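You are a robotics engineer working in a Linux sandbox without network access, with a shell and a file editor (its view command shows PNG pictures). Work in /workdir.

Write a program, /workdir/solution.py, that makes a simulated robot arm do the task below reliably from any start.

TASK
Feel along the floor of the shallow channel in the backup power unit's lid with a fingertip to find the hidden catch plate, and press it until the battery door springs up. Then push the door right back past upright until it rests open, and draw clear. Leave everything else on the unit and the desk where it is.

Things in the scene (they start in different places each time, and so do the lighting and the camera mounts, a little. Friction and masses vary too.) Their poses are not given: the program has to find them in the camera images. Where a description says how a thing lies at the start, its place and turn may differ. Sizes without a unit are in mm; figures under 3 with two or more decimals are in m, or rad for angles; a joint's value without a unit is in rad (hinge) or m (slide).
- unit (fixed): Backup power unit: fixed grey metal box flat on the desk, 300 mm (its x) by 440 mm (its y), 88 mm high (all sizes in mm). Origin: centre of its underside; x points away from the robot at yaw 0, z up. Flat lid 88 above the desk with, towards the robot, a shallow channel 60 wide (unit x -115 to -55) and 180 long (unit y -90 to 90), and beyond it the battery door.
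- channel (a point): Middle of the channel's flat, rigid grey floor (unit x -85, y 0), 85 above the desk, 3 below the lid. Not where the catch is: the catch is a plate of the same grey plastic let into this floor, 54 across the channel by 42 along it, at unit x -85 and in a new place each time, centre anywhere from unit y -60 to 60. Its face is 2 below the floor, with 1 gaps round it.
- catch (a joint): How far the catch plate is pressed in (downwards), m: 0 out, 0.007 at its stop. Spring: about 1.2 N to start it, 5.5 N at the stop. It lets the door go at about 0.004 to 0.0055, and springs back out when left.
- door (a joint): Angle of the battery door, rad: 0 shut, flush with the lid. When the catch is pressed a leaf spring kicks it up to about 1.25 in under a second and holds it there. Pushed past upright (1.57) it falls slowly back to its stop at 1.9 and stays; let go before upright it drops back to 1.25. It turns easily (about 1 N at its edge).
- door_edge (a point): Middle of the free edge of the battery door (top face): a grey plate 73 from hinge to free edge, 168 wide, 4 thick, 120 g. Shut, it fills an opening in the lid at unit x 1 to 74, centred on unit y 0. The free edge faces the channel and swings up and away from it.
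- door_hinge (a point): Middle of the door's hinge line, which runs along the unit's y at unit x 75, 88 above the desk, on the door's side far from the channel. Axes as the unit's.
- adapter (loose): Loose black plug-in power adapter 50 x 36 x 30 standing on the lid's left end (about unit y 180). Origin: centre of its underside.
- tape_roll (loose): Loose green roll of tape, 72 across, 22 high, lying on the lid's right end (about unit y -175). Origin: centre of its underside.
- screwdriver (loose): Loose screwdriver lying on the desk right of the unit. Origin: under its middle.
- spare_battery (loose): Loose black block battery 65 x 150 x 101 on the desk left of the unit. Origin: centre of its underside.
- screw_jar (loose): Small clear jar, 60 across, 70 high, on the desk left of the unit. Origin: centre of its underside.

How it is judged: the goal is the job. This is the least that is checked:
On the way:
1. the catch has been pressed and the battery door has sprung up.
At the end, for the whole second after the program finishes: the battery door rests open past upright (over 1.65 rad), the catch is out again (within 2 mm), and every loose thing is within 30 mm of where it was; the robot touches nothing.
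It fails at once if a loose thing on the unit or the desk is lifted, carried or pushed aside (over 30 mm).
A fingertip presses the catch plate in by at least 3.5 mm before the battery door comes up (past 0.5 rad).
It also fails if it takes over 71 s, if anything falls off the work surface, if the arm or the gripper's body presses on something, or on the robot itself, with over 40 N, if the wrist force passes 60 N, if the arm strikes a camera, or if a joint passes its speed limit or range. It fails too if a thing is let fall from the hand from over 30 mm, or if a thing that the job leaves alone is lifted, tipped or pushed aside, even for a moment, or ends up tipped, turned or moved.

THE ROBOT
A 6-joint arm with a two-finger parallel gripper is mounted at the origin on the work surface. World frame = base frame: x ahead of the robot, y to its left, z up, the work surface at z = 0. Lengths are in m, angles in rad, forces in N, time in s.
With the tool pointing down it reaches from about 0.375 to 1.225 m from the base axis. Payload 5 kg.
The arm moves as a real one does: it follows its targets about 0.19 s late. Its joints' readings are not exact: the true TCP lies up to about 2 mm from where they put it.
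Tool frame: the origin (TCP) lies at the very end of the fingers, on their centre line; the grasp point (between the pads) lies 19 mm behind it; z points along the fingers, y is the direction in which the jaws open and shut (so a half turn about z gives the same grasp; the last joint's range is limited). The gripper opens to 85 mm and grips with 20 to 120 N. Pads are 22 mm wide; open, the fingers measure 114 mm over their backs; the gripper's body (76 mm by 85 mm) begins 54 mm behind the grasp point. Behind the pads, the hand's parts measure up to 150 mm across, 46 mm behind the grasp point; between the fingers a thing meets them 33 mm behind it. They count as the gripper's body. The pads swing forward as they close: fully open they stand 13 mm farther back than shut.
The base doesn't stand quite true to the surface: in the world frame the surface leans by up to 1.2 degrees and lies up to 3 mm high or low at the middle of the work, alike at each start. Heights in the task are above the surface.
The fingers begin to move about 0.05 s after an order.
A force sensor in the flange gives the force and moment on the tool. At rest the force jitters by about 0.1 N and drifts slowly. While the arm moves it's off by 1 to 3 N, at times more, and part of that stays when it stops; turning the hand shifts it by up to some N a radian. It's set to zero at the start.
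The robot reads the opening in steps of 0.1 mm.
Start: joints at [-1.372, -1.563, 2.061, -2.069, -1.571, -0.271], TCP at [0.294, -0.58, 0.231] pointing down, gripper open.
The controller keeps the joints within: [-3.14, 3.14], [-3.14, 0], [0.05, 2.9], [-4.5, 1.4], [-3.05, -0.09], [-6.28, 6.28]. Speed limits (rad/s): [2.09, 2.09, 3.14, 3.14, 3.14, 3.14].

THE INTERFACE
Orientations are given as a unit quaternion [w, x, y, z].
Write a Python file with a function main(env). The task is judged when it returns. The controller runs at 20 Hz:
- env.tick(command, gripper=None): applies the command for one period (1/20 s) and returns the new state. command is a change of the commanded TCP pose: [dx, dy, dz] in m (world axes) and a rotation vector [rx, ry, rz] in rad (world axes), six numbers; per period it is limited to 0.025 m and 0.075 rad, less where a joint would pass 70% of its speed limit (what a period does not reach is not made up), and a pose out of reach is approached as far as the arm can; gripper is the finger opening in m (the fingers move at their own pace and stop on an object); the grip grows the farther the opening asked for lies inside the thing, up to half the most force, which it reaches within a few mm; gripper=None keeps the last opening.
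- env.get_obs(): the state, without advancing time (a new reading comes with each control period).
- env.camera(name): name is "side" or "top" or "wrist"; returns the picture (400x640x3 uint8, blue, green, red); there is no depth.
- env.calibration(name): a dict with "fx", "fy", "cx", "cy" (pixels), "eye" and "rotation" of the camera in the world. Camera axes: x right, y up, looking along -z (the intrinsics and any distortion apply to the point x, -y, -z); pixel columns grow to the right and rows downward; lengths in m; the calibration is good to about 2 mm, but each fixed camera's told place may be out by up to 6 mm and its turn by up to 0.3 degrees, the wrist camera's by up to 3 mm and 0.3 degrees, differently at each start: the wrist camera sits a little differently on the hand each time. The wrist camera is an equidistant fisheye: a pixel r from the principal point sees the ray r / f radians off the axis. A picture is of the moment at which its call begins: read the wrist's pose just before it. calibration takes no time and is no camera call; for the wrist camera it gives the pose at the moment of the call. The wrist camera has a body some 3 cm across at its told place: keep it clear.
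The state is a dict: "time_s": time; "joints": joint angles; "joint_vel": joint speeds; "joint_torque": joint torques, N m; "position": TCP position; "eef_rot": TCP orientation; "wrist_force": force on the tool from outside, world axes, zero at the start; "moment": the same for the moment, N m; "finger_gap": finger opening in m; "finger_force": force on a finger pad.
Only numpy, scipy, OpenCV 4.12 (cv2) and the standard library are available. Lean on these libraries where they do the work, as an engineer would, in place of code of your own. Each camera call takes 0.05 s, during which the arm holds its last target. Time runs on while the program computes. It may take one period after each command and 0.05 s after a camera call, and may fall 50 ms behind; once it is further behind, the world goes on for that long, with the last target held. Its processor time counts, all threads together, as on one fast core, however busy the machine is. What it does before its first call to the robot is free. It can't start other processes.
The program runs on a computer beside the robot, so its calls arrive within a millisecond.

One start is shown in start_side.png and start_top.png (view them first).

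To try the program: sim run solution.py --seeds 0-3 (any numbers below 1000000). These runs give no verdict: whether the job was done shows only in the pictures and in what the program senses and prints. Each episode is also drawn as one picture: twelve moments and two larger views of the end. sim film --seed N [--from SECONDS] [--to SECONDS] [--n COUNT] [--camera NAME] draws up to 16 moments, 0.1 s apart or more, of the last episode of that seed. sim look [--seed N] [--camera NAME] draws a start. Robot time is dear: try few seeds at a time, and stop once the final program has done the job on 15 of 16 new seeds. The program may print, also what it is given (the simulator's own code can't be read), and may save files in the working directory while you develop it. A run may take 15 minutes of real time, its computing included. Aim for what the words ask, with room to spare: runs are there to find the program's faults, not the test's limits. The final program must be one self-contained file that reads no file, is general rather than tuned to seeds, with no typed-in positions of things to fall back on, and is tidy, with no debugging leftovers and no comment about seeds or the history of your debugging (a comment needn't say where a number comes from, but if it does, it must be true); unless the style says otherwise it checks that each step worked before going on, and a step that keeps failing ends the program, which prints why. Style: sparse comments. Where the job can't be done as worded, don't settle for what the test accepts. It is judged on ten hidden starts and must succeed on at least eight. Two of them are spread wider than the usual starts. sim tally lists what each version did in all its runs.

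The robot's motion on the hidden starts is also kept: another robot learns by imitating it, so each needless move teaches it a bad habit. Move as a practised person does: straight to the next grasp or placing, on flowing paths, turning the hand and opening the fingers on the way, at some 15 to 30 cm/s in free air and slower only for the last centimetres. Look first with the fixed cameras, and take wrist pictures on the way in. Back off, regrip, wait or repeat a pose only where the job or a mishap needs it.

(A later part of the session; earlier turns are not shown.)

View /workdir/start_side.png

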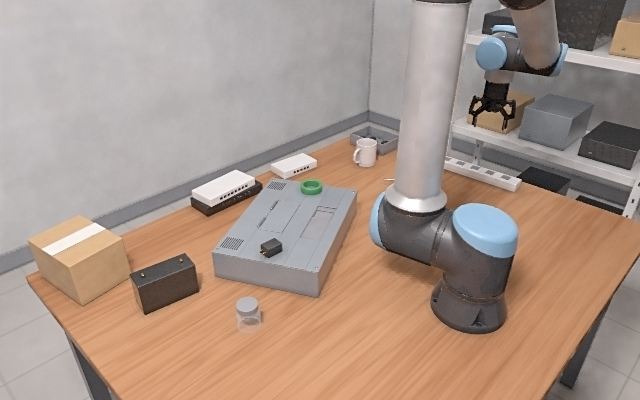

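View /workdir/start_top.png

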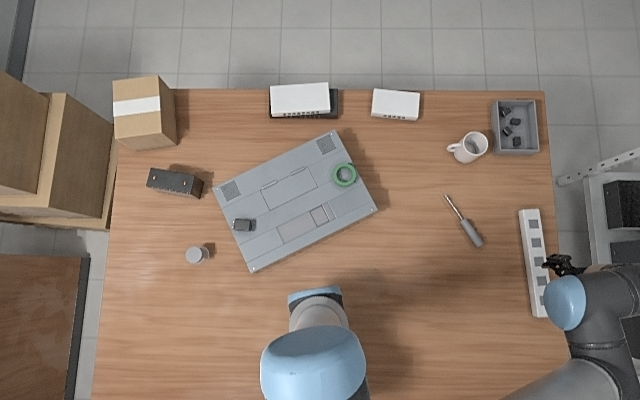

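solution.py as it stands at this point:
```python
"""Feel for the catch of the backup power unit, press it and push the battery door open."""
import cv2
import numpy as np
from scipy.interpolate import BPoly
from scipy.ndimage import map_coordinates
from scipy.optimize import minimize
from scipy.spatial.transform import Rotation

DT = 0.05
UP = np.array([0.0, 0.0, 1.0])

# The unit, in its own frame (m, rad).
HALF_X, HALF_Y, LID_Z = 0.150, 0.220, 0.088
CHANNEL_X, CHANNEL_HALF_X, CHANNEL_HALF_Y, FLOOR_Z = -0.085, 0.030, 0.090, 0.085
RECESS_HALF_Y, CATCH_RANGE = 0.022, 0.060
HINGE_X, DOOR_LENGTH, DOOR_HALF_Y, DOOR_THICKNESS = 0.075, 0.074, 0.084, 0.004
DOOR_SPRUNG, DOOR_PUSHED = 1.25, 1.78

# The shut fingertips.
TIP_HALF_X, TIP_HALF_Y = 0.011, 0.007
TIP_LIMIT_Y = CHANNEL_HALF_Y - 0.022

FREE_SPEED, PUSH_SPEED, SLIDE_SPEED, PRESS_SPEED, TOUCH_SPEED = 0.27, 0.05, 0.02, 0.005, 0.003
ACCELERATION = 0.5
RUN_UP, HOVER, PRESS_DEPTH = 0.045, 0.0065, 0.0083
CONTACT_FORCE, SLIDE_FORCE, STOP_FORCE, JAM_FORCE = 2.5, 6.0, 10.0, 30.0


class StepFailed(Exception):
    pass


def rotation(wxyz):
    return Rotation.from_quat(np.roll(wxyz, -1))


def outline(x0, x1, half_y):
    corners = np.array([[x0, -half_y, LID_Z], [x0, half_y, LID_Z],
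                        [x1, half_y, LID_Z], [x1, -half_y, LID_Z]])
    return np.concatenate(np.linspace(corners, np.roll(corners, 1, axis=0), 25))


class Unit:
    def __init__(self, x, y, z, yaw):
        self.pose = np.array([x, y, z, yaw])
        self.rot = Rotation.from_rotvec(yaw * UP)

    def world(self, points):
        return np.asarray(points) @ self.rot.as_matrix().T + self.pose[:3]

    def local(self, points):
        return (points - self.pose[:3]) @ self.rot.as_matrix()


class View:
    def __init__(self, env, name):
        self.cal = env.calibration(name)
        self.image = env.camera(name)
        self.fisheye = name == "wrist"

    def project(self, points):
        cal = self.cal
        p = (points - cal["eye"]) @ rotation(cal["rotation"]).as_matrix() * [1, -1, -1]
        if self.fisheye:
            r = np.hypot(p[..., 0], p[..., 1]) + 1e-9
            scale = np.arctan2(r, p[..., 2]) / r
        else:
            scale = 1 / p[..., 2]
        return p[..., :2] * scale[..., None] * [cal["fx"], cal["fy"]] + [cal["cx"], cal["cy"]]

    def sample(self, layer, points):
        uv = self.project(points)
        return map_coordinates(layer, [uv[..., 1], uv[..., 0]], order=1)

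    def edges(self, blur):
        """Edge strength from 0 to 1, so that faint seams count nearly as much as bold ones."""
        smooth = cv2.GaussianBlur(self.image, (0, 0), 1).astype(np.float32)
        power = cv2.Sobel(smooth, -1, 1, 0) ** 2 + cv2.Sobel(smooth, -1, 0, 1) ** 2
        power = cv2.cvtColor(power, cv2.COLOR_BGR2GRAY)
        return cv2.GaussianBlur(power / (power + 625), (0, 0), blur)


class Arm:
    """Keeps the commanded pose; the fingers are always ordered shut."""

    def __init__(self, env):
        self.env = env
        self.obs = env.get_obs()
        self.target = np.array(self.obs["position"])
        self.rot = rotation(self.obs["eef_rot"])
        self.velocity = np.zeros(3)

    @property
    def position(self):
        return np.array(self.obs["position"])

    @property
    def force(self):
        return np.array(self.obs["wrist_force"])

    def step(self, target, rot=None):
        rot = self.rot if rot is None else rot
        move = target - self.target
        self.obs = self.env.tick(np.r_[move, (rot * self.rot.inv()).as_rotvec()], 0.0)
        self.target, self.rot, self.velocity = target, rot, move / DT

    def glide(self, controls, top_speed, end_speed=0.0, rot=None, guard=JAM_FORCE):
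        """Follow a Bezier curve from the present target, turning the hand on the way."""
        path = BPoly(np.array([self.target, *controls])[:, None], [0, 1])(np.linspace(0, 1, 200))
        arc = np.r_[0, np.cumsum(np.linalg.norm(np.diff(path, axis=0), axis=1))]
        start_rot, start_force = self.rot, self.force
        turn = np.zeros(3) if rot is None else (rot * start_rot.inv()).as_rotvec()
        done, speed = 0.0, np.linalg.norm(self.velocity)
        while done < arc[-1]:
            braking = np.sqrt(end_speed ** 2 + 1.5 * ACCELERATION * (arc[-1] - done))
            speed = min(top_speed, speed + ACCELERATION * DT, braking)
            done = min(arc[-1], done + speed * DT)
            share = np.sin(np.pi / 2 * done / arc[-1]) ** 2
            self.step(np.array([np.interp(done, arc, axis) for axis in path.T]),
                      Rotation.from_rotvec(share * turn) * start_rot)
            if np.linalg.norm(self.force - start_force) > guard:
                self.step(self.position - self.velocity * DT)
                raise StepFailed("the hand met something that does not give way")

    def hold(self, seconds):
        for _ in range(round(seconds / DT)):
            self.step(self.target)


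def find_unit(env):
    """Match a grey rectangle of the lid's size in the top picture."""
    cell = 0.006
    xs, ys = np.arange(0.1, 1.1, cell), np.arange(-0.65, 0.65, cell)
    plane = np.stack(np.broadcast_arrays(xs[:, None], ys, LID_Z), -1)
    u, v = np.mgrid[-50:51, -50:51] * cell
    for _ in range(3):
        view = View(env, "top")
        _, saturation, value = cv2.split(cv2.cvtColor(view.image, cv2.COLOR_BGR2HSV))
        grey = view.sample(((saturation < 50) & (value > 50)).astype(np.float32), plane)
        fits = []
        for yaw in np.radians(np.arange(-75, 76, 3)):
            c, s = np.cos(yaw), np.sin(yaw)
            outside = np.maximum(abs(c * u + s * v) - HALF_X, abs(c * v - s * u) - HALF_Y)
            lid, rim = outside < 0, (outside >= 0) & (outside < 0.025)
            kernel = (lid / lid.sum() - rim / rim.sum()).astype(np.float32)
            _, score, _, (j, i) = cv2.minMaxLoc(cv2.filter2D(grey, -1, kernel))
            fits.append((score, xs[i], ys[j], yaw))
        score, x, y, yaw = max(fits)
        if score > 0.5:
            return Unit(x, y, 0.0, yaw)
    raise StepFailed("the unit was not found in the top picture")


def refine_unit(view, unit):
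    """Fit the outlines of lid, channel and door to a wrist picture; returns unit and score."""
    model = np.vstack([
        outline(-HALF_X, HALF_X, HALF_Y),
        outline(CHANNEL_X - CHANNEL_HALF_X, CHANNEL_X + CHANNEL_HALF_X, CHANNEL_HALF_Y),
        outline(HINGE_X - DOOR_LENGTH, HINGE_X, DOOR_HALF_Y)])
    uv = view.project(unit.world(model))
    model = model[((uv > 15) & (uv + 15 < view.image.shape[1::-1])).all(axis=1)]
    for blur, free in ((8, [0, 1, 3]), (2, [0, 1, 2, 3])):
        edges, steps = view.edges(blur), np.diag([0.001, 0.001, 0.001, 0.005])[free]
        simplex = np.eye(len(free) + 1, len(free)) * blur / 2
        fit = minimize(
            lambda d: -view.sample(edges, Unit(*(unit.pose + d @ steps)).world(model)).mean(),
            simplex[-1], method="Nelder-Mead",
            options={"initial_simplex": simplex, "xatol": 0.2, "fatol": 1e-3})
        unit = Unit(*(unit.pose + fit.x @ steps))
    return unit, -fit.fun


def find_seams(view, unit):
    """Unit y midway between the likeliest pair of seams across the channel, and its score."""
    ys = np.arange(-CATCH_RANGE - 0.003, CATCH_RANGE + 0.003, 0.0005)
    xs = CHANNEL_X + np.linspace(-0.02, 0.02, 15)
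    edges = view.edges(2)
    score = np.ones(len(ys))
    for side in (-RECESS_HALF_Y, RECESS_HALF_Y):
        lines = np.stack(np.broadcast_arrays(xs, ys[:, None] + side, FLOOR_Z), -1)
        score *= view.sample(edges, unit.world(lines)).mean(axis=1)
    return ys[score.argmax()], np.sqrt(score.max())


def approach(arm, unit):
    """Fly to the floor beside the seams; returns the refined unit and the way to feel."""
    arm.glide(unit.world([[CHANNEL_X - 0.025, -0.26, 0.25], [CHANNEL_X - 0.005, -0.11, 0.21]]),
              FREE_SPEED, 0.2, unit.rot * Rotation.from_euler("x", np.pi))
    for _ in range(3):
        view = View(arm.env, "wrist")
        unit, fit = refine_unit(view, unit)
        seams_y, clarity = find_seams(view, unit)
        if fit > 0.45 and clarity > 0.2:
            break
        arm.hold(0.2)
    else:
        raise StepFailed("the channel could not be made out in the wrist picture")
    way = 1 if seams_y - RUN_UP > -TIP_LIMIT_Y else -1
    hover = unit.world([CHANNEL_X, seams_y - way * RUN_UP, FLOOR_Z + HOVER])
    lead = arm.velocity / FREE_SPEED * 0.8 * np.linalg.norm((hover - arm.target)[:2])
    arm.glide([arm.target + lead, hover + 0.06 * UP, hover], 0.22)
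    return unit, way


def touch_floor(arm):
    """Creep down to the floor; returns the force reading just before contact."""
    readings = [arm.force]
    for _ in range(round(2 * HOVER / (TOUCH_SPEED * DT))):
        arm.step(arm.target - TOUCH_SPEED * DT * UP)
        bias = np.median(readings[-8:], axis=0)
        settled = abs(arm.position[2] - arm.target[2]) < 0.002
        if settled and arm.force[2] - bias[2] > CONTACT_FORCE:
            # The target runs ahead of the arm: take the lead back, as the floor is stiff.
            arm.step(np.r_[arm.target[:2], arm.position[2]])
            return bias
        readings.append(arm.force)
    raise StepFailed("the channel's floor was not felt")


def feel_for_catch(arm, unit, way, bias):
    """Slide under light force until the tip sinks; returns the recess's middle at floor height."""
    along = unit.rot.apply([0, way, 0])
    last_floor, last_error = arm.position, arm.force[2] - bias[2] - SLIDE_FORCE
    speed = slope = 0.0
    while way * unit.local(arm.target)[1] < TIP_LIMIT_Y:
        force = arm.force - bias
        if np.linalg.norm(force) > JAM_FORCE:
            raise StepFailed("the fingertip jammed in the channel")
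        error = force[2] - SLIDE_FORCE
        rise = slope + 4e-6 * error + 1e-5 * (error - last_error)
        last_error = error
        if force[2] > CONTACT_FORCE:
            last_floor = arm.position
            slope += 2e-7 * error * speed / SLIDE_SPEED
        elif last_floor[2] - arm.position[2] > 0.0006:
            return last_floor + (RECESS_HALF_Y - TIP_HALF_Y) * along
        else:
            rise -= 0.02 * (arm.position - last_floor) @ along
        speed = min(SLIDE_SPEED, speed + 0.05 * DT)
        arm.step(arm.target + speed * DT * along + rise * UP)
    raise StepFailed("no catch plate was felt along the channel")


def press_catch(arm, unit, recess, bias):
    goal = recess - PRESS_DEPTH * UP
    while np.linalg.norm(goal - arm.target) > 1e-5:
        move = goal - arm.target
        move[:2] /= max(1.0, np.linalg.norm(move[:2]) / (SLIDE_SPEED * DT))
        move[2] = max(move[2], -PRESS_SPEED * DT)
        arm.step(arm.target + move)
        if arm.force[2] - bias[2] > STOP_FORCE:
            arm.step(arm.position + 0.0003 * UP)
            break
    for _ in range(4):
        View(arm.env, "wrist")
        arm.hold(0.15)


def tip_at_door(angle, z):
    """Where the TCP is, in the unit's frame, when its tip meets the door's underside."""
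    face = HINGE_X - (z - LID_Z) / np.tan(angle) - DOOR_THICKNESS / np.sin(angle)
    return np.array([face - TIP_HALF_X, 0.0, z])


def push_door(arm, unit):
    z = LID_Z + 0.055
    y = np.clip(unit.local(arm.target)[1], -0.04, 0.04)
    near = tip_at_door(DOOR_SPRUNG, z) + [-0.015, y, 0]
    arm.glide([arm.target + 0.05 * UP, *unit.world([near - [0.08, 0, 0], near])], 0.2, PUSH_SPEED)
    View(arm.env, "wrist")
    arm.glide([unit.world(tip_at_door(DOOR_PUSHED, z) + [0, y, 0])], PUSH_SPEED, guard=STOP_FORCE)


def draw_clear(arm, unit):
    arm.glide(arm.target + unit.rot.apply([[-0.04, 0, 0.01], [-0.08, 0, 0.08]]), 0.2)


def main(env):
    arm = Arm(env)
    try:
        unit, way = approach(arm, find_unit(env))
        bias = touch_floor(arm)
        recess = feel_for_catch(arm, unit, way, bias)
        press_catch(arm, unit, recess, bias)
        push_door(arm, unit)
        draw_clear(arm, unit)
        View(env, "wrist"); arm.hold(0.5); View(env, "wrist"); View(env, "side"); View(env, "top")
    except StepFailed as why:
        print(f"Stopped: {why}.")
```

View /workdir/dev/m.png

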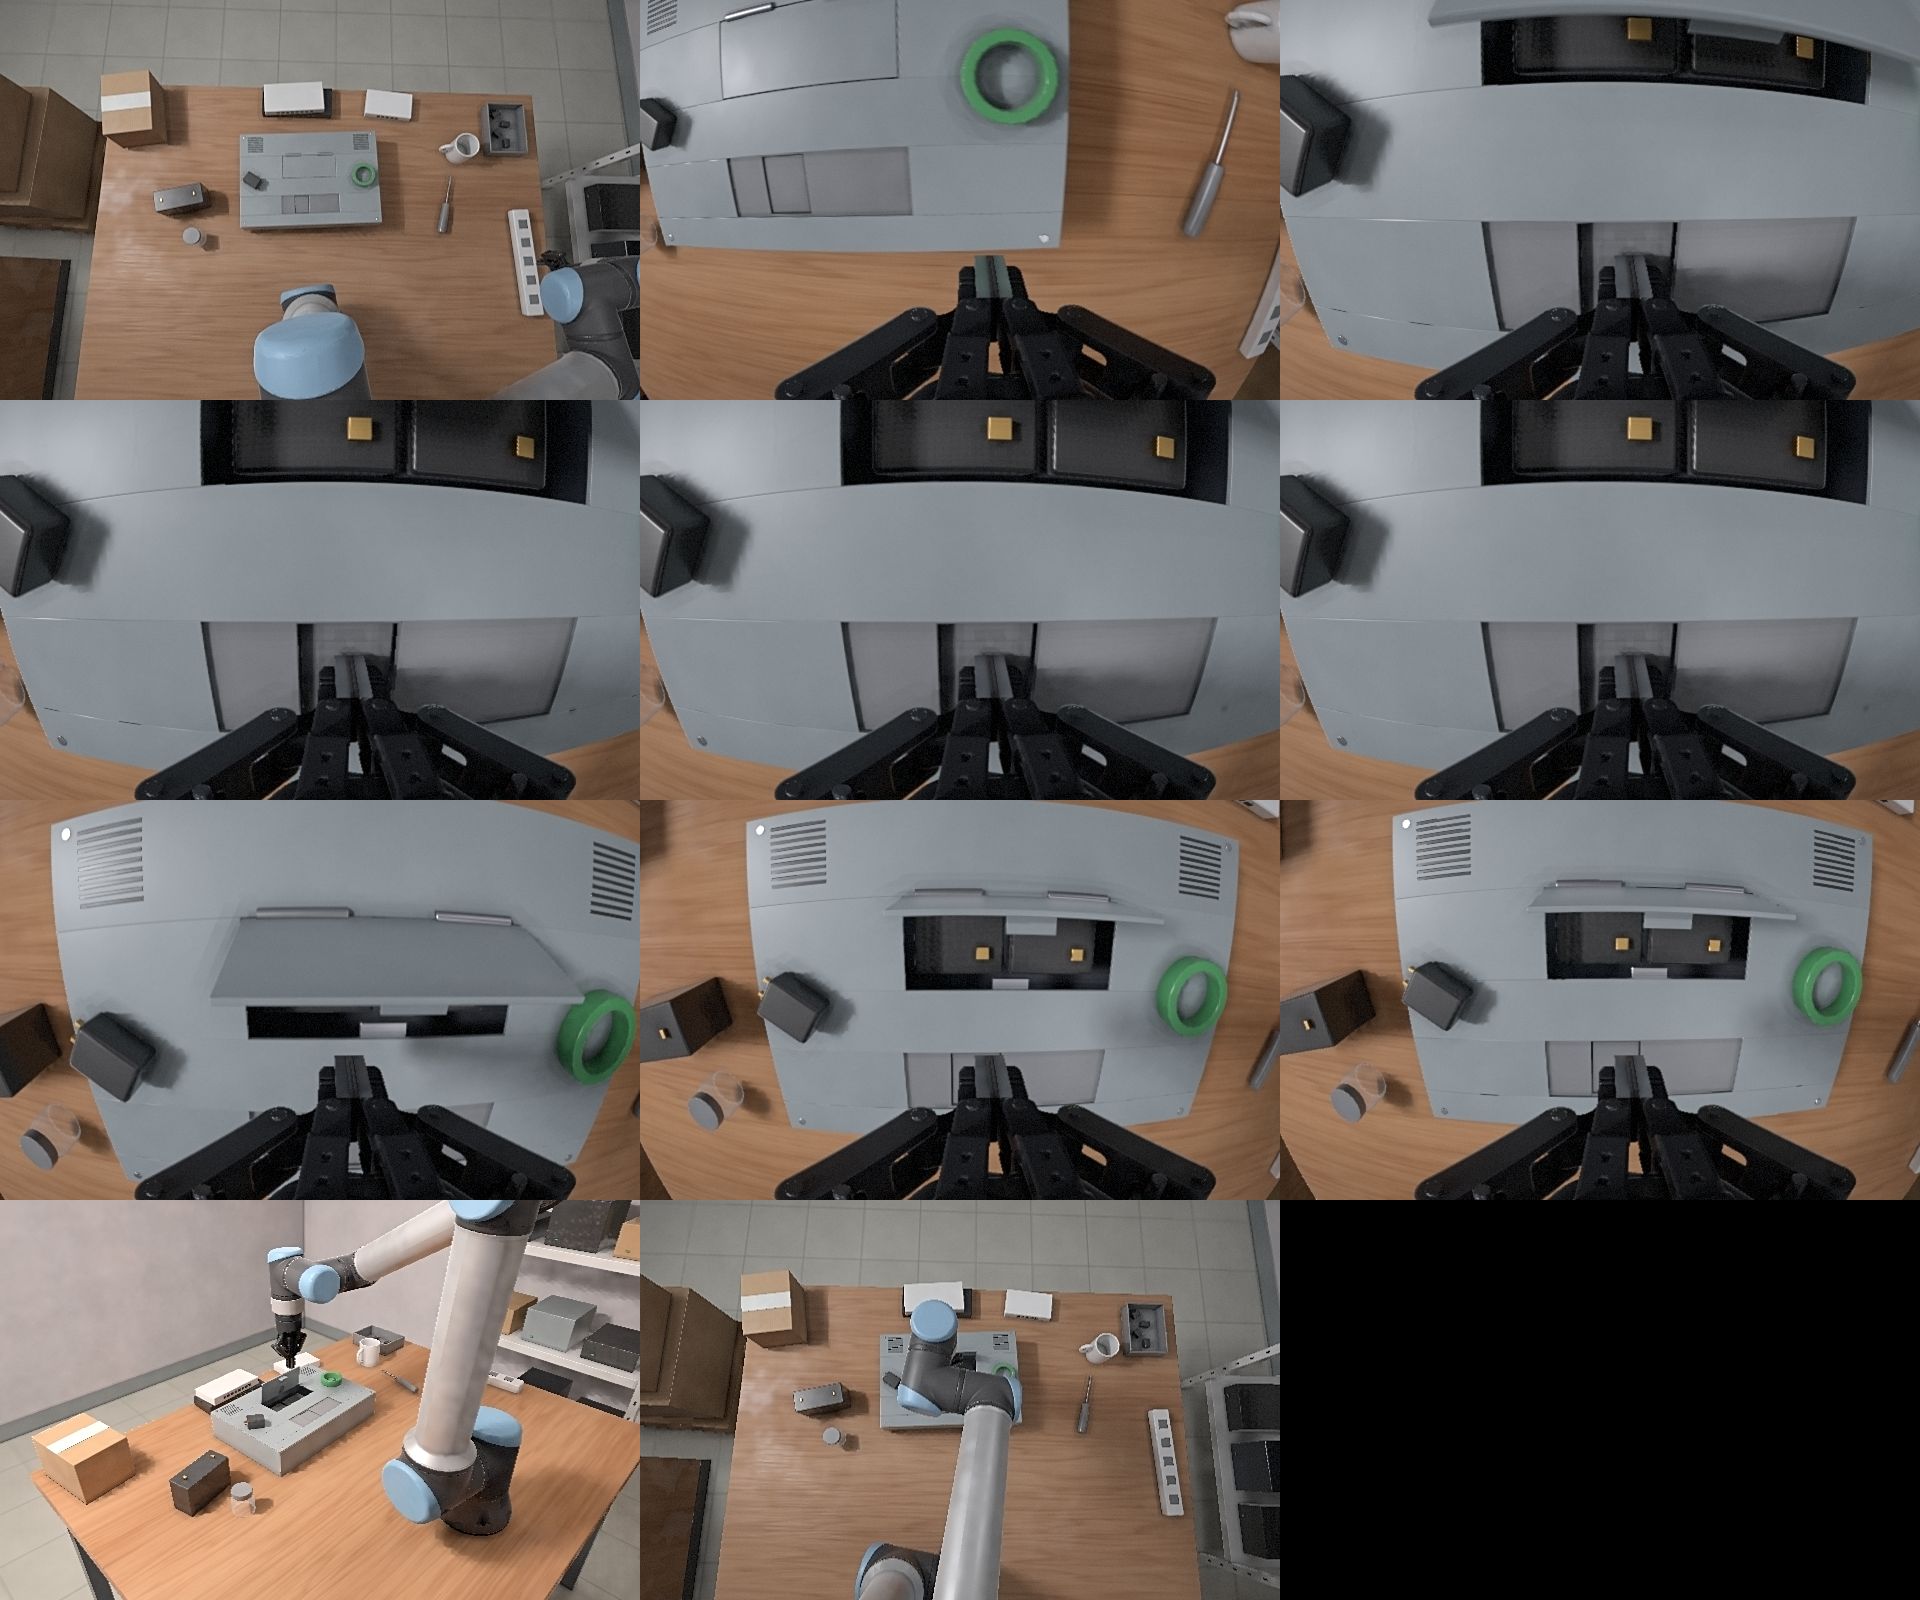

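```bash
cd /workdir; python3 - <<'E'
s=open('solution.py').read()
def rep(a,b):
    global s
    assert s.count(a)==1,a
    s=s.replace(a,b)
rep("DOOR_SPRUNG, DOOR_PUSHED = 1.25, 1.78\n","DOOR_SPRUNG, DOOR_OPEN, DOOR_PUSHED = 1.25, 1.7, 1.8\nPUSH_Y, PUSH_Z = 0.052, LID_Z + 0.055  # beside the latch tab under the middle of the door\n")
rep("0.27, 0.05,","0.27, 0.06,")
rep('''        done, speed = 0.0, np.linalg.norm(self.velocity)
        while done < arc[-1]:
            braking = np.sqrt(end_speed ** 2 + 1.5 * ACCELERATION * (arc[-1] - done))
            speed = min(top_speed, speed + ACCELERATION * DT, braking)
            done = min(arc[-1], done + speed * DT)
''','''        stations, speed = [0.0], np.linalg.norm(self.velocity)
        while stations[-1] < arc[-1]:
            braking = np.sqrt(end_speed ** 2 + 1.5 * ACCELERATION * (arc[-1] - stations[-1]))
            speed = min(top_speed, speed + ACCELERATION * DT, braking)
            stations.append(stations[-1] + speed * DT)
        for done in np.array(stations[1:]) * arc[-1] / stations[-1]:
''')
rep('''def approach(''','''def bay_brightness(view, unit):
    """Brightness of the door's opening against the lid's: the open battery bay is dark."""
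    grey = cv2.cvtColor(view.image, cv2.COLOR_BGR2GRAY)
    xs, ys = np.mgrid[0.006:0.022:5j, -0.07:0.07:25j]
    bay, lid = (np.median(view.sample(grey, unit.world(points_of(x, ys, LID_Z)))) for x in (xs, -xs))
    return bay / max(lid, 1.0)


def door_angle(view, unit):
    """The raised door's angle, from the edges that meet at its two free corners."""
    angles = np.arange(1.0, 2.0, 0.01)[:, None]
    reach = DOOR_LENGTH * np.r_[np.linspace(0.3, 1, 15), np.ones(15)]
    across = DOOR_HALF_Y * np.r_[np.ones(15), np.linspace(1, 0.6, 15)]
    reach, across = np.r_[reach, reach], np.r_[across, -across]
    rim = points_of(HINGE_X - reach * np.cos(angles), across, LID_Z + reach * np.sin(angles))
    score = view.sample(view.edges(1.5), unit.world(rim)).mean(axis=1)
    return angles[score.argmax(), 0]


def approach(''')
rep('''def outline(''','''def points_of(x, y, z):
    return np.stack(np.broadcast_arrays(x, y, z), -1)


def outline(''')
rep("np.stack(np.broadcast_arrays(xs[:, None], ys, LID_Z), -1)","points_of(xs[:, None], ys, LID_Z)")
rep("np.stack(np.broadcast_arrays(xs, ys[:, None] + side, FLOOR_Z), -1)","points_of(xs, ys[:, None] + side, FLOOR_Z)")
rep('''        if force[2] > CONTACT_FORCE:
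            last_floor''','''        run = (arm.position - last_floor) @ along
        sunk = last_floor[2] - arm.position[2] - MAX_LEAN * run
        if force[2] > CONTACT_FORCE and sunk < 0.00015:
            last_floor''')
rep("elif last_floor[2] - arm.position[2] > 0.0006:","elif sunk > 0.0005:")
rep('''        else:
            rise -= 0.02 * (arm.position - last_floor) @ along
''','''        elif error < 0:
            rise -= min(0.02 * run, TOUCH_SPEED * DT)
''')
rep("DOOR_SPRUNG, DOOR_OPEN","MAX_LEAN = 0.021\nDOOR_SPRUNG, DOOR_OPEN")
rep("4e-6 * error","5e-6 * error")
s=s[:s.index("    for _ in range(4):\n        View")]+'''    for _ in range(12):
        if bay_brightness(View(arm.env, "wrist"), unit) < 0.7:
            return
        arm.step(arm.target - 0.0001 * UP * (arm.force[2] - bias[2] < STOP_FORCE))
    raise StepFailed("the door did not spring up when the catch was pressed")


def tip_at_door(angle, y):
    """Where the TCP is, in the unit's frame, when the tip meets the door's underside."""
    face = HINGE_X - (PUSH_Z - LID_Z) / np.tan(angle) - DOOR_THICKNESS / np.sin(angle)
    return np.array([face - TIP_HALF_X, y, PUSH_Z])


def push_door(arm, unit):
    here = unit.local(arm.target)
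    y = np.copysign(PUSH_Y, here[1])
    near = tip_at_door(DOOR_SPRUNG, y) - [0.015, 0, 0]
    lined_up = [(here[0] + near[0]) / 2, y, PUSH_Z]
    arm.glide(unit.world([[*here[:2], PUSH_Z - 0.01], lined_up, near]), 0.2, PUSH_SPEED)
    arm.glide([unit.world(tip_at_door(DOOR_PUSHED, y))], PUSH_SPEED, guard=1.5 * STOP_FORCE)


def open_door(arm, unit):
    """Push the door past upright, draw clear and see that it stays there."""
    for _ in range(3):
        push_door(arm, unit)
        arm.glide(arm.target + unit.rot.apply([[-0.04, 0, 0.005], [-0.08, 0, 0.08]]), 0.2)
        arm.hold(0.15)
        if door_angle(View(arm.env, "wrist"), unit) > DOOR_OPEN:
            return
    raise StepFailed("the door does not stay open")


def main(env):
    arm = Arm(env)
    try:
        unit, way = approach(arm, find_unit(env))
        bias = touch_floor(arm)
        recess = feel_for_catch(arm, unit, way, bias)
        press_catch(arm, unit, recess, bias)
        open_door(arm, unit)
        print("The battery door rests open.")
    except StepFailed as why:
        print(f"Stopped: {why}.")
        if arm.target[2] < LID_Z + DOOR_LENGTH:
            arm.glide([arm.target + 0.06 * UP], 0.15, guard=np.inf)
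'''
rep('''def press_catch(arm, unit, recess, bias):
''','''def press_catch(arm, unit, recess, bias):
    """Press the plate to just short of its stop, and on slowly until the bay shows."""
''')
open('solution.py','w').write(s)
E
cat > dev/t3.py <<'E'
import sys,pickle;sys.path.insert(0,'/workdir')
from solution import *
class E:
    def __init__(s,c,i): s.c,s.i=c,i
    def calibration(s,n): return s.c
    def camera(s,n): return s.i
pose,L,P=pickle.load(open(sys.argv[1],'rb'));u=Unit(*pose)
for n,c,i,o in P:
    if n=='wrist': v=View(E(c,i),n);print(o['time_s'],bay_brightness(v,u),door_angle(v,u))
E
python3 dev/t3.py dev/r_*.pkl; mkdir dev/old; mv dev/r_* dev/old
cat solution.py dev/wrap.txt > dev/logged.py; sim run dev/logged.py --seeds 7-10
```

```text
2.6167 1.0268456375838926 1.2800000000000002
9.1667 0.18115942028985507 1.0
9.3667 0.32608695652173914 1.0
9.5667 0.381294964028777 1.0
9.7667 0.37142857142857144 1.0
11.0167 0.27941176470588236 1.2100000000000002
12.9667 0.3310810810810811 1.4200000000000004
13.5167 0.3356164383561644 1.3500000000000003
seed 7: ran (13.75 s, 0.1 s of it while the program computed)
  peaks (forces smoothed over 0.04 s; joint_speed as a share of its limit): {'wrist_N': 12.38, 'joint_speed': 0.39}
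  printed:
    0.15 find_unit [ 502.   28.    0. -576.]
    2.65 refine_unit [ 506.1   31.4   -3.7 -576.3] 0.717
    2.65 find_seams 0.0455 0.5861
    5.80 touch_floor [-0.8321  0.8121  0.4488] at [-84.9   0.5  85.8] peakF 10.8
    8.10 feel_for_catch [-84.7  44.2  86.1] at [-85.   39.3  85.3] peakF 12.9
    9.55 press_catch None at [-84.6  44.2  78.5] peakF 6.2
    11.35 push_door None at [ 63.2  52.  143. ] peakF 5.8
    12.45 door_angle 1.78
    The battery door rests open.
seed 8: ran (18.72 s, 0.12 s of it while the program computed)
  peaks (forces smoothed over 0.04 s; joint_speed as a share of its limit): {'wrist_N': 16.44, 'joint_speed': 0.23}
  printed:
    0.17 find_unit [526.   64.    0.  314.2]
    2.57 refine_unit [527.5  67.5  -5.2 311. ] 0.5651
    2.57 find_seams -0.0135 0.6145
    5.52 touch_floor [5.7751 1.1155 0.2533] at [-84.9 -58.6  86. ] peakF 15.8
    7.52 feel_for_catch [-84.5 -14.3  86.2] at [-85.  -25.7  85.6] peakF 15.9
    9.07 press_catch None at [-84.2 -14.6  78.8] peakF 8.4
    10.92 push_door None at [ 63.2 -52.  143. ] peakF 7.8
    12.02 door_angle 1.55
    13.62 push_door None at [ 63.3 -52.  143. ] peakF 7.0
    14.72 door_angle 1.55
    16.32 push_door None at [ 63.3 -52.  143. ] peakF 6.6
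    17.42 door_angle 1.55
    Stopped: the door does not stay open.
seed 9: ran (19.02 s, 0.12 s of it while the program computed)
  peaks (forces smoothed over 0.04 s; joint_speed as a share of its limit): {'wrist_N': 12.18, 'joint_speed': 0.24}
  printed:
    0.17 find_unit [592.   40.    0.   52.4]
    2.57 refine_unit [588.6  34.4  -3.9  18.4] 0.6472
    2.57 find_seams 0.05 0.7471
    5.72 touch_floor [-0.8622  2.1592  0.0602] at [-84.9   5.   85.9] peakF 13.3
    7.82 feel_for_catch [-84.4  49.4  86.1] at [-85.   39.8  85.4] peakF 13.7
    9.37 press_catch None at [-84.1  49.3  78.6] peakF 4.9
    11.22 push_door None at [ 63.2  52.  143. ] peakF 4.6
    12.32 door_angle 1.54
    13.92 push_door None at [ 63.3  52.  143. ] peakF 3.8
    15.02 door_angle 1.54
    16.62 push_door None at [ 63.3  52.  143. ] peakF 3.3
    17.72 door_angle 1.54
    Stopped: the door does not stay open.
seed 10: ran (15.35 s, 0.1 s of it while the program computed)
  peaks (forces smoothed over 0.04 s; joint_speed as a share of its limit): {'wrist_N': 16.2, 'joint_speed': 0.28}
  printed:
    0.15 find_unit [ 508. -134.    0. -576.]
    2.05 refine_unit [ 513.1 -133.2   -8.4 -550.6] 0.6407
    2.05 find_seams -0.044 0.7603
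    4.55 touch_floor [ 0.143  -0.8253  0.2691] at [-84.9   1.   87.8] peakF 16.7
    6.85 feel_for_catch [-84.7 -44.7  87.4] at [-85.  -37.8  86.7] peakF 16.8
    8.45 press_catch None at [-84.6 -44.6  79.4] peakF 6.4
    10.25 push_door None at [ 63.2 -52.  143.1] peakF 4.8
    11.35 door_angle 1.67
    12.95 push_door None at [ 63.3 -52.  143.1] peakF 1.9
    14.05 door_angle 1.88
    The battery door rests open.
seed 7 drawn, picture: /workdir/pics/film_7_7.png
seed 8 drawn, picture: /workdir/pics/film_7_8.png
seed 9 drawn, picture: /workdir/pics/film_7_9.png
seed 10 drawn, picture: /workdir/pics/film_7_10.png
4 run
```

```bash
cd /workdir; cat > dev/t4.py <<'E'
import sys,pickle,glob;sys.path.insert(0,'/workdir')
from solution import *
class E:
    def __init__(s,c,i): s.c,s.i=c,i
    def calibration(s,n): return s.c
    def camera(s,n): return s.i
I=[]
for f in sys.argv[1:]:
  pose,L,P=pickle.load(open(f,'rb'));u=Unit(*pose)
  for n,c,i,o in P:
    if n=='wrist' and o['time_s']>6 and o['position'][2]>.18:
        v=View(E(c,i),n);a=door_angle(v,u);print(f,o['time_s'],a);i=i.copy()
        for t,col in((1.25,(255,0,0)),(1.9,(0,255,0)),(a,(0,0,255))):
          for y in(-1,1):
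            q=v.project(u.world([HINGE_X-DOOR_LENGTH*np.cos(t),y*DOOR_HALF_Y,LID_Z+DOOR_LENGTH*np.sin(t)]));cv2.circle(i,tuple(q.round().astype(int)),2,col,-1)
        I.append(i[:220])
while len(I)%3:I.append(I[0]*0)
cv2.imwrite('/workdir/dev/m.png',np.vstack([np.hstack(I[i:i+3]) for i in range(0,len(I),3)]))
E
python3 dev/t4.py dev/old/r_* dev/r_*
```

View /workdir/dev/m.png

View /workdir/pics/film_7_8.png

```text
dev/old/r_1799188707_604052.pkl 12.9667 1.4200000000000004
dev/old/r_1799188707_604052.pkl 13.5167 1.3500000000000003
dev/r_1799188758_502028.pkl 12.45 1.7800000000000007
dev/r_1799188758_507866.pkl 11.35 1.6700000000000006
dev/r_1799188758_507866.pkl 14.05 1.8800000000000008
dev/r_1799188764_526064.pkl 12.0167 1.5500000000000005
dev/r_1799188764_526064.pkl 14.7167 1.5500000000000005
dev/r_1799188764_526064.pkl 17.4167 1.5500000000000005
dev/r_1799188764_592040.pkl 12.3167 1.5400000000000005
dev/r_1799188764_592040.pkl 15.0167 1.5400000000000005
dev/r_1799188764_592040.pkl 17.7167 1.5400000000000005
```

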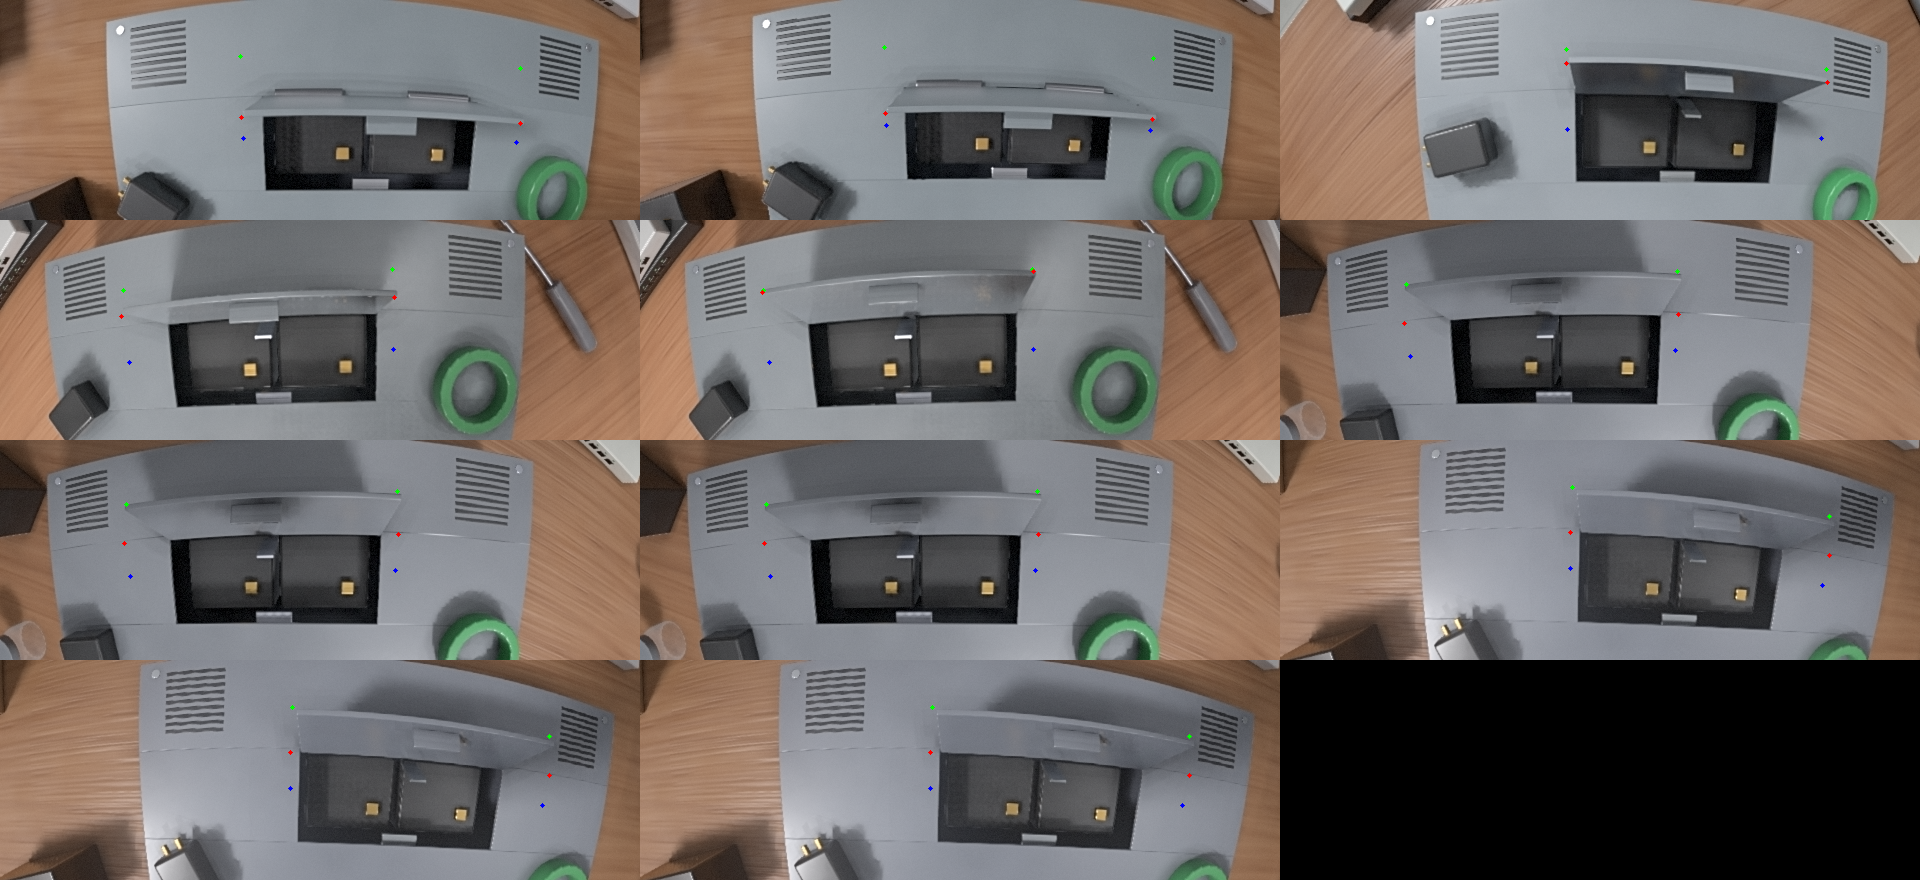

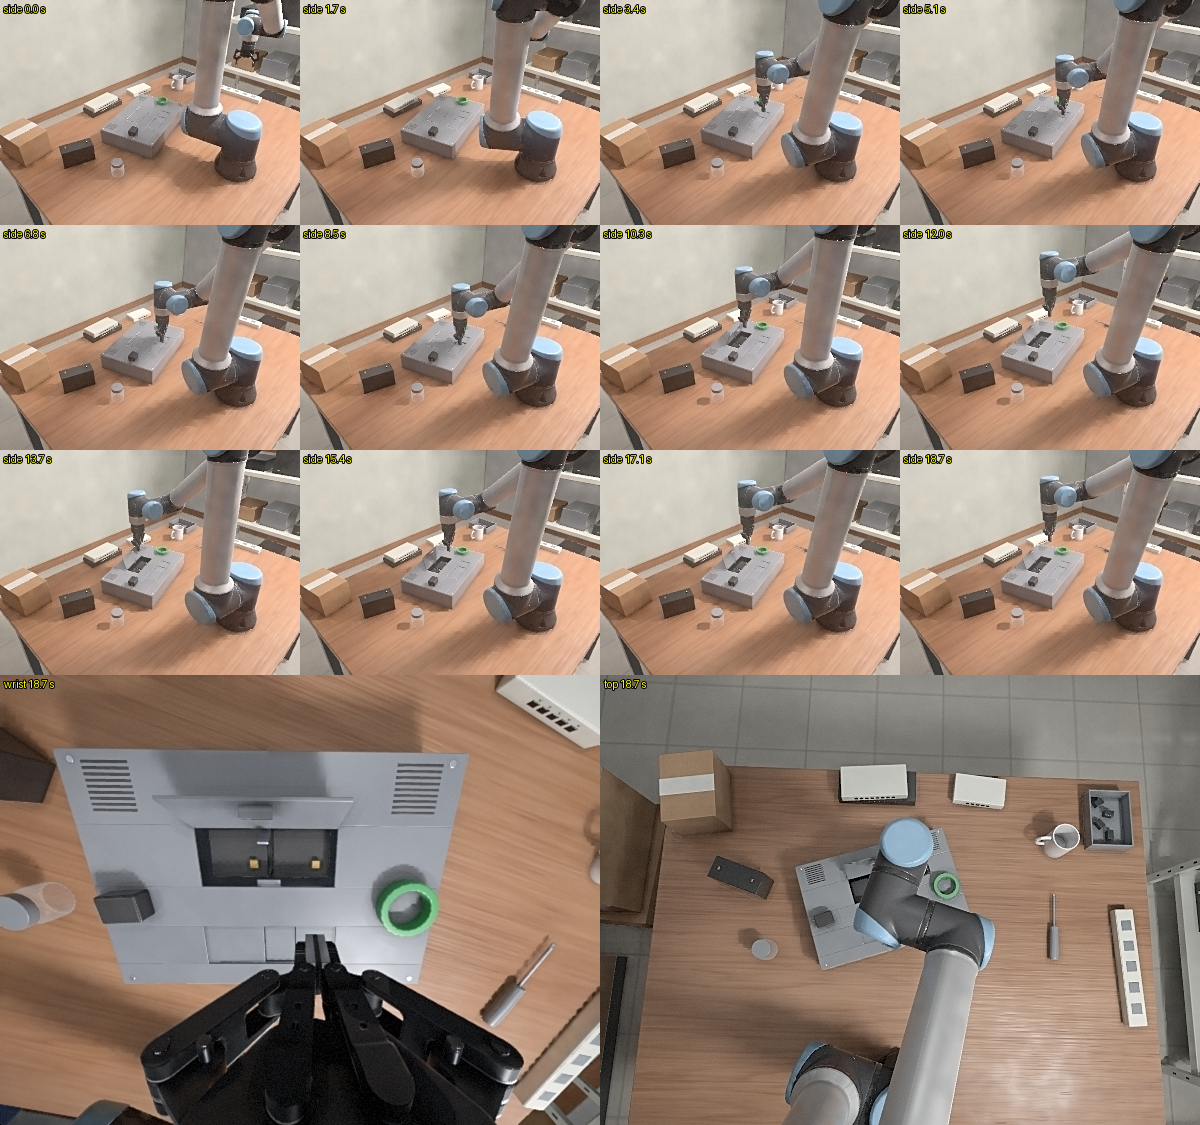

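```bash
cd /workdir; python3 - <<'E'
s=open('solution.py').read()
def rep(a,b):
    global s
    assert s.count(a)==1,a
    s=s.replace(a,b)
s=s[:s.index("def bay_brightness")]+'''def bay_brightness(view, unit, x):
    """Brightness of the door's opening at unit x against the lid's: the open bay is dark."""
    grey = cv2.cvtColor(view.image, cv2.COLOR_BGR2GRAY)
    xs, ys = np.mgrid[-0.002:0.002:3j, -0.07:0.07:40j]
    bay, lid = (view.sample(grey, unit.world(points_of(xs + at, ys, LID_Z))) for at in (x, -0.015))
    return np.percentile(bay, 30) / max(np.percentile(lid, 30), 1.0)


def door_is_back(view, unit):
    """Seen from beyond the hinge, a door short of DOOR_OPEN hides the bay's far strip."""
    eye = unit.local(view.cal["eye"])
    edge = np.array([HINGE_X - DOOR_LENGTH * np.cos(DOOR_OPEN) - DOOR_THICKNESS, 0,
                     LID_Z + DOOR_LENGTH * np.sin(DOOR_OPEN)])
    strip = eye + (edge - eye) * (eye[2] - LID_Z) / (eye[2] - edge[2])
    return bay_brightness(view, unit, strip[0]) < DARK


'''+s[s.index("def approach("):]
rep('bay_brightness(View(arm.env, "wrist"), unit) < 0.7','bay_brightness(View(arm.env, "wrist"), unit, 0.015) < DARK')
rep("1.25, 1.7, 1.8\n","1.25, 1.67, 1.83\n")
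rep("2.5, 6.0, 10.0, 30.0\n","2.5, 6.0, 10.0, 30.0\nDARK = 0.72\n")
rep("guard=1.5 * STOP_FORCE)\n","guard=1.5 * STOP_FORCE)\n    arm.hold(0.1)  # the arm is still catching up with its target\n")
rep('''[[-0.04, 0, 0.005], [-0.08, 0, 0.08]]), 0.2)
        arm.hold(0.15)
        if door_angle(View(arm.env, "wrist"), unit) > DOOR_OPEN:
            return
''','''[[-0.03, 0, 0.01], [-0.03, 0, 0.1]]), 0.2)
        for _ in range(5):
            arm.hold(0.15)
            if door_is_back(View(arm.env, "wrist"), unit):
                return
''')
open('solution.py','w').write(s)
E
sed -i 's/door_angle bay_change/bay_brightness/' dev/wrap.txt; mv dev/r_* dev/old
cat > dev/ends.py <<'E'
import sys,pickle,glob;sys.path.insert(0,'/workdir')
from solution import *
class E:
    def __init__(s,c,i): s.c,s.i=c,i
    def calibration(s,n): return s.c
    def camera(s,n): return s.i
I=[]
for f in sys.argv[1:]:
    pose,L,P=pickle.load(open(f,'rb'));u=Unit(*pose);n,c,i,o=P[-1];v=View(E(c,i),n)
    for t,col in((1.25,(255,0,0)),(1.9,(0,255,0)),(1.65,(0,0,255))):
      for y in(-1,1):
        q=v.project(u.world([HINGE_X-DOOR_LENGTH*np.cos(t),y*DOOR_HALF_Y,LID_Z+DOOR_LENGTH*np.sin(t)]));cv2.circle(i,tuple(q.round().astype(int)),2,col,-1)
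    I.append(i[:280])
while len(I)%2:I.append(I[0]*0)
cv2.imwrite('/workdir/dev/m.png',np.vstack([np.hstack(I[i:i+2]) for i in range(0,len(I),2)]))
E
cat solution.py dev/wrap.txt > dev/logged.py; sim run dev/logged.py --seeds 13-16; python3 dev/ends.py dev/r_*
python3 - <<'E'
import sys,pickle,glob;sys.path.insert(0,'/workdir')
from solution import *
class E:
    def __init__(s,c,i): s.c,s.i=c,i
    def calibration(s,n): return s.c
    def camera(s,n): return s.i
pose,L,P=pickle.load(open(glob.glob('/workdir/dev/old/*604052.pkl')[0],'rb'))
print('door short of upright ->',[door_is_back(View(E(c,i),n),Unit(*pose)) for n,c,i,o in P if n=='wrist' and o['time_s']>11])
E
```

View /workdir/dev/m.png

```text
seed 13: ran (14.47 s, 0.12 s of it while the program computed)
  peaks (forces smoothed over 0.04 s; joint_speed as a share of its limit): {'wrist_N': 15.39, 'joint_speed': 0.29}
  printed:
    0.17 find_unit [490.  166.    0.  261.8]
    2.87 refine_unit [491.8 163.7  -2.1 243.1] 0.6892
    2.87 find_seams 0.0535 0.61
    6.27 touch_floor [ 1.8416 -1.8428  0.493 ] at [-84.9   8.5  85.1] peakF 15.7
    8.52 feel_for_catch [-84.4  55.   85.3] at [-85.   46.3  84.7] peakF 16.4
    10.07 bay_brightness 0.2091
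    10.07 press_catch None at [-84.2  54.9  77.7] peakF 7.7
    12.07 push_door None at [ 70.6  52.  143. ] peakF 6.1
    13.17 bay_brightness 0.4726
    The battery door rests open.
seed 14: ran (13.85 s, 0.1 s of it while the program computed)
  peaks (forces smoothed over 0.04 s; joint_speed as a share of its limit): {'wrist_N': 16.75, 'joint_speed': 0.25}
  printed:
    0.15 find_unit [550.   46.    0.   52.4]
    2.50 refine_unit [552.6  36.4  -4.1  21.5] 0.6246
    2.50 find_seams 0.006 0.6365
    5.75 touch_floor [ 0.6066 -0.0557 -0.1304] at [-84.9 -39.   85.1] peakF 17.1
    7.90 feel_for_catch [-84.4   6.4  85.4] at [-85.   -3.2  84.7] peakF 16.8
    9.45 bay_brightness 0.221
    9.45 press_catch None at [-84.2   6.3  77.8] peakF 6.1
    11.45 push_door None at [ 70.6  52.  143. ] peakF 4.9
    12.55 bay_brightness 0.3673
    The battery door rests open.
seed 15: ran (14.66 s, 0.16 s of it while the program computed)
  peaks (forces smoothed over 0.04 s; joint_speed as a share of its limit): {'wrist_N': 9.01, 'joint_speed': 0.34}
  printed:
    0.16 find_unit [ 562.   148.     0.  -366.5]
    3.01 refine_unit [ 565.1  151.4   -1.  -382.8] 0.493
    3.06 find_seams -0.0475 0.2622
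    6.46 touch_floor [-1.5013  0.1702  0.8238] at [-85.   -2.5  85.1] peakF 10.3
    8.66 feel_for_catch [-84.6 -48.   84.6] at [-85.  -39.3  83.9] peakF 10.9
    10.16 bay_brightness 0.9926
    10.26 bay_brightness 0.6906
    10.26 press_catch None at [-84.4 -47.9  76.8] peakF 7.6
    12.26 push_door None at [ 70.6 -52.  143. ] peakF 6.0
    13.36 bay_brightness 0.3857
    The battery door rests open.
seed 16: ran (13.41 s, 0.11 s of it while the program computed)
  peaks (forces smoothed over 0.04 s; joint_speed as a share of its limit): {'wrist_N': 10.85, 'joint_speed': 0.24}
  printed:
    0.16 find_unit [ 604.  -134.     0.   104.7]
    2.06 refine_unit [ 609.  -131.7   -6.5   91. ] 0.6122
    2.06 find_seams -0.058 0.6982
    5.26 touch_floor [2.3725 1.3328 0.0664] at [-85.  -13.   85.6] peakF 11.5
    7.46 feel_for_catch [-84.9 -55.7  85.2] at [-85.  -49.8  84.5] peakF 11.2
    8.91 bay_brightness 1.1481
    9.01 bay_brightness 0.6748
    9.01 press_catch None at [-84.8 -55.7  77.3] peakF 8.2
    11.01 push_door None at [ 70.6 -52.  143. ] peakF 6.6
    12.11 bay_brightness 0.4452
    The battery door rests open.
seed 13 drawn, picture: /workdir/pics/film_11_13.png
seed 14 drawn, picture: /workdir/pics/film_11_14.png
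seed 15 drawn, picture: /workdir/pics/film_11_15.png
seed 16 drawn, picture: /workdir/pics/film_11_16.png
4 run
door short of upright -> [np.False_, np.True_, np.False_]
```

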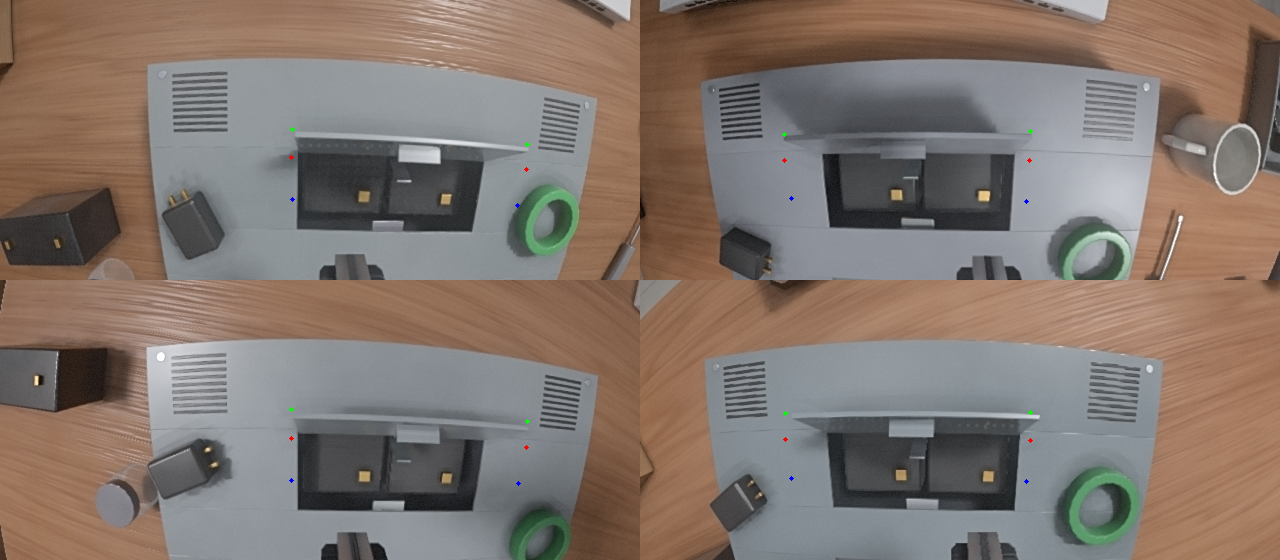

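```bash
cd /workdir; cat > dev/t5.py <<'E'
import sys,pickle,glob;sys.path.insert(0,'/workdir')
from solution import *
np.set_printoptions(suppress=True,precision=1,linewidth=200)
class E:
    def __init__(s,c,i): s.c,s.i=c,i
    def calibration(s,n): return s.c
    def camera(s,n): return s.i
I=[];np.random.seed(0)
for f in sys.argv[1:]:
    pose,L,P=pickle.load(open(f,'rb'));n,c,i,o=P[1];v=View(E(c,i),n)
    u,sc=refine_unit(v,Unit(*pose))
    R=[refine_unit(v,Unit(*(pose*[1,1,0,1]+np.random.uniform(-1,1,4)*[.014,.014,0,.05]))) for _ in range(25)]
    d=np.array([r[0].pose-u.pose for r in R])*1e3
    print(f[-10:],(u.pose-pose)*1e3,round(sc,2),'maxdev',abs(d).max(0),'bad',(abs(d[:,:3]).max(1)>2).sum(),'%.4f %.2f'%find_seams(v,u))
    if sc<.6:
        e=cv2.cvtColor((v.edges(1)*255).astype(np.uint8),8)
        for q in v.project(u.world(np.vstack([outline(-.15,.15,.22),outline(-.115,-.055,.09),outline(.001,.075,.084)]))):cv2.circle(e,tuple(q.round().astype(int)),1,(0,0,255),-1)
        I.append(np.hstack([i,e]))
if I:cv2.imwrite('/workdir/dev/m.png',np.vstack(I))
E
python3 dev/t5.py dev/r_* dev/old/r_*
```

View /workdir/dev/m.png

```text
550046.pkl [-0.  -0.  -0.2 -0.5] 0.62 maxdev [0.2 0.2 0.8 1.6] bad 0 0.0060 0.64
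603866.pkl [-0.1 -0.1 -0.  -0.7] 0.61 maxdev [0.1 0.5 0.4 6.2] bad 0 -0.0580 0.70
490166.pkl [ 0.  -0.  -0.1  0. ] 0.69 maxdev [0.2 0.2 0.4 1.3] bad 0 0.0535 0.61
562148.pkl [-0.   0.1 -0.2  0.4] 0.49 maxdev [0.1 0.3 0.5 1.1] bad 0 -0.0475 0.26
604052.pkl [ 0.1 -0.   0.  -0.9] 0.72 maxdev [0.2 0.2 0.4 2.3] bad 0 0.0270 0.66
502028.pkl [-0.1  0.   0.1 -0.2] 0.72 maxdev [0.1 0.3 0.8 2.1] bad 0 0.0455 0.59
507866.pkl [ 0.  -0.  -0.   0.7] 0.64 maxdev [0.1 0.2 0.3 1.5] bad 0 -0.0440 0.76
526064.pkl [-0.1  0.1 -0.1 -0.3] 0.56 maxdev [0.2 0.2 0.5 1. ] bad 0 -0.0135 0.62
592040.pkl [-0.  -0.1 -0.1 -0.5] 0.65 maxdev [0.2 0.2 0.5 2.1] bad 0 0.0500 0.75
```

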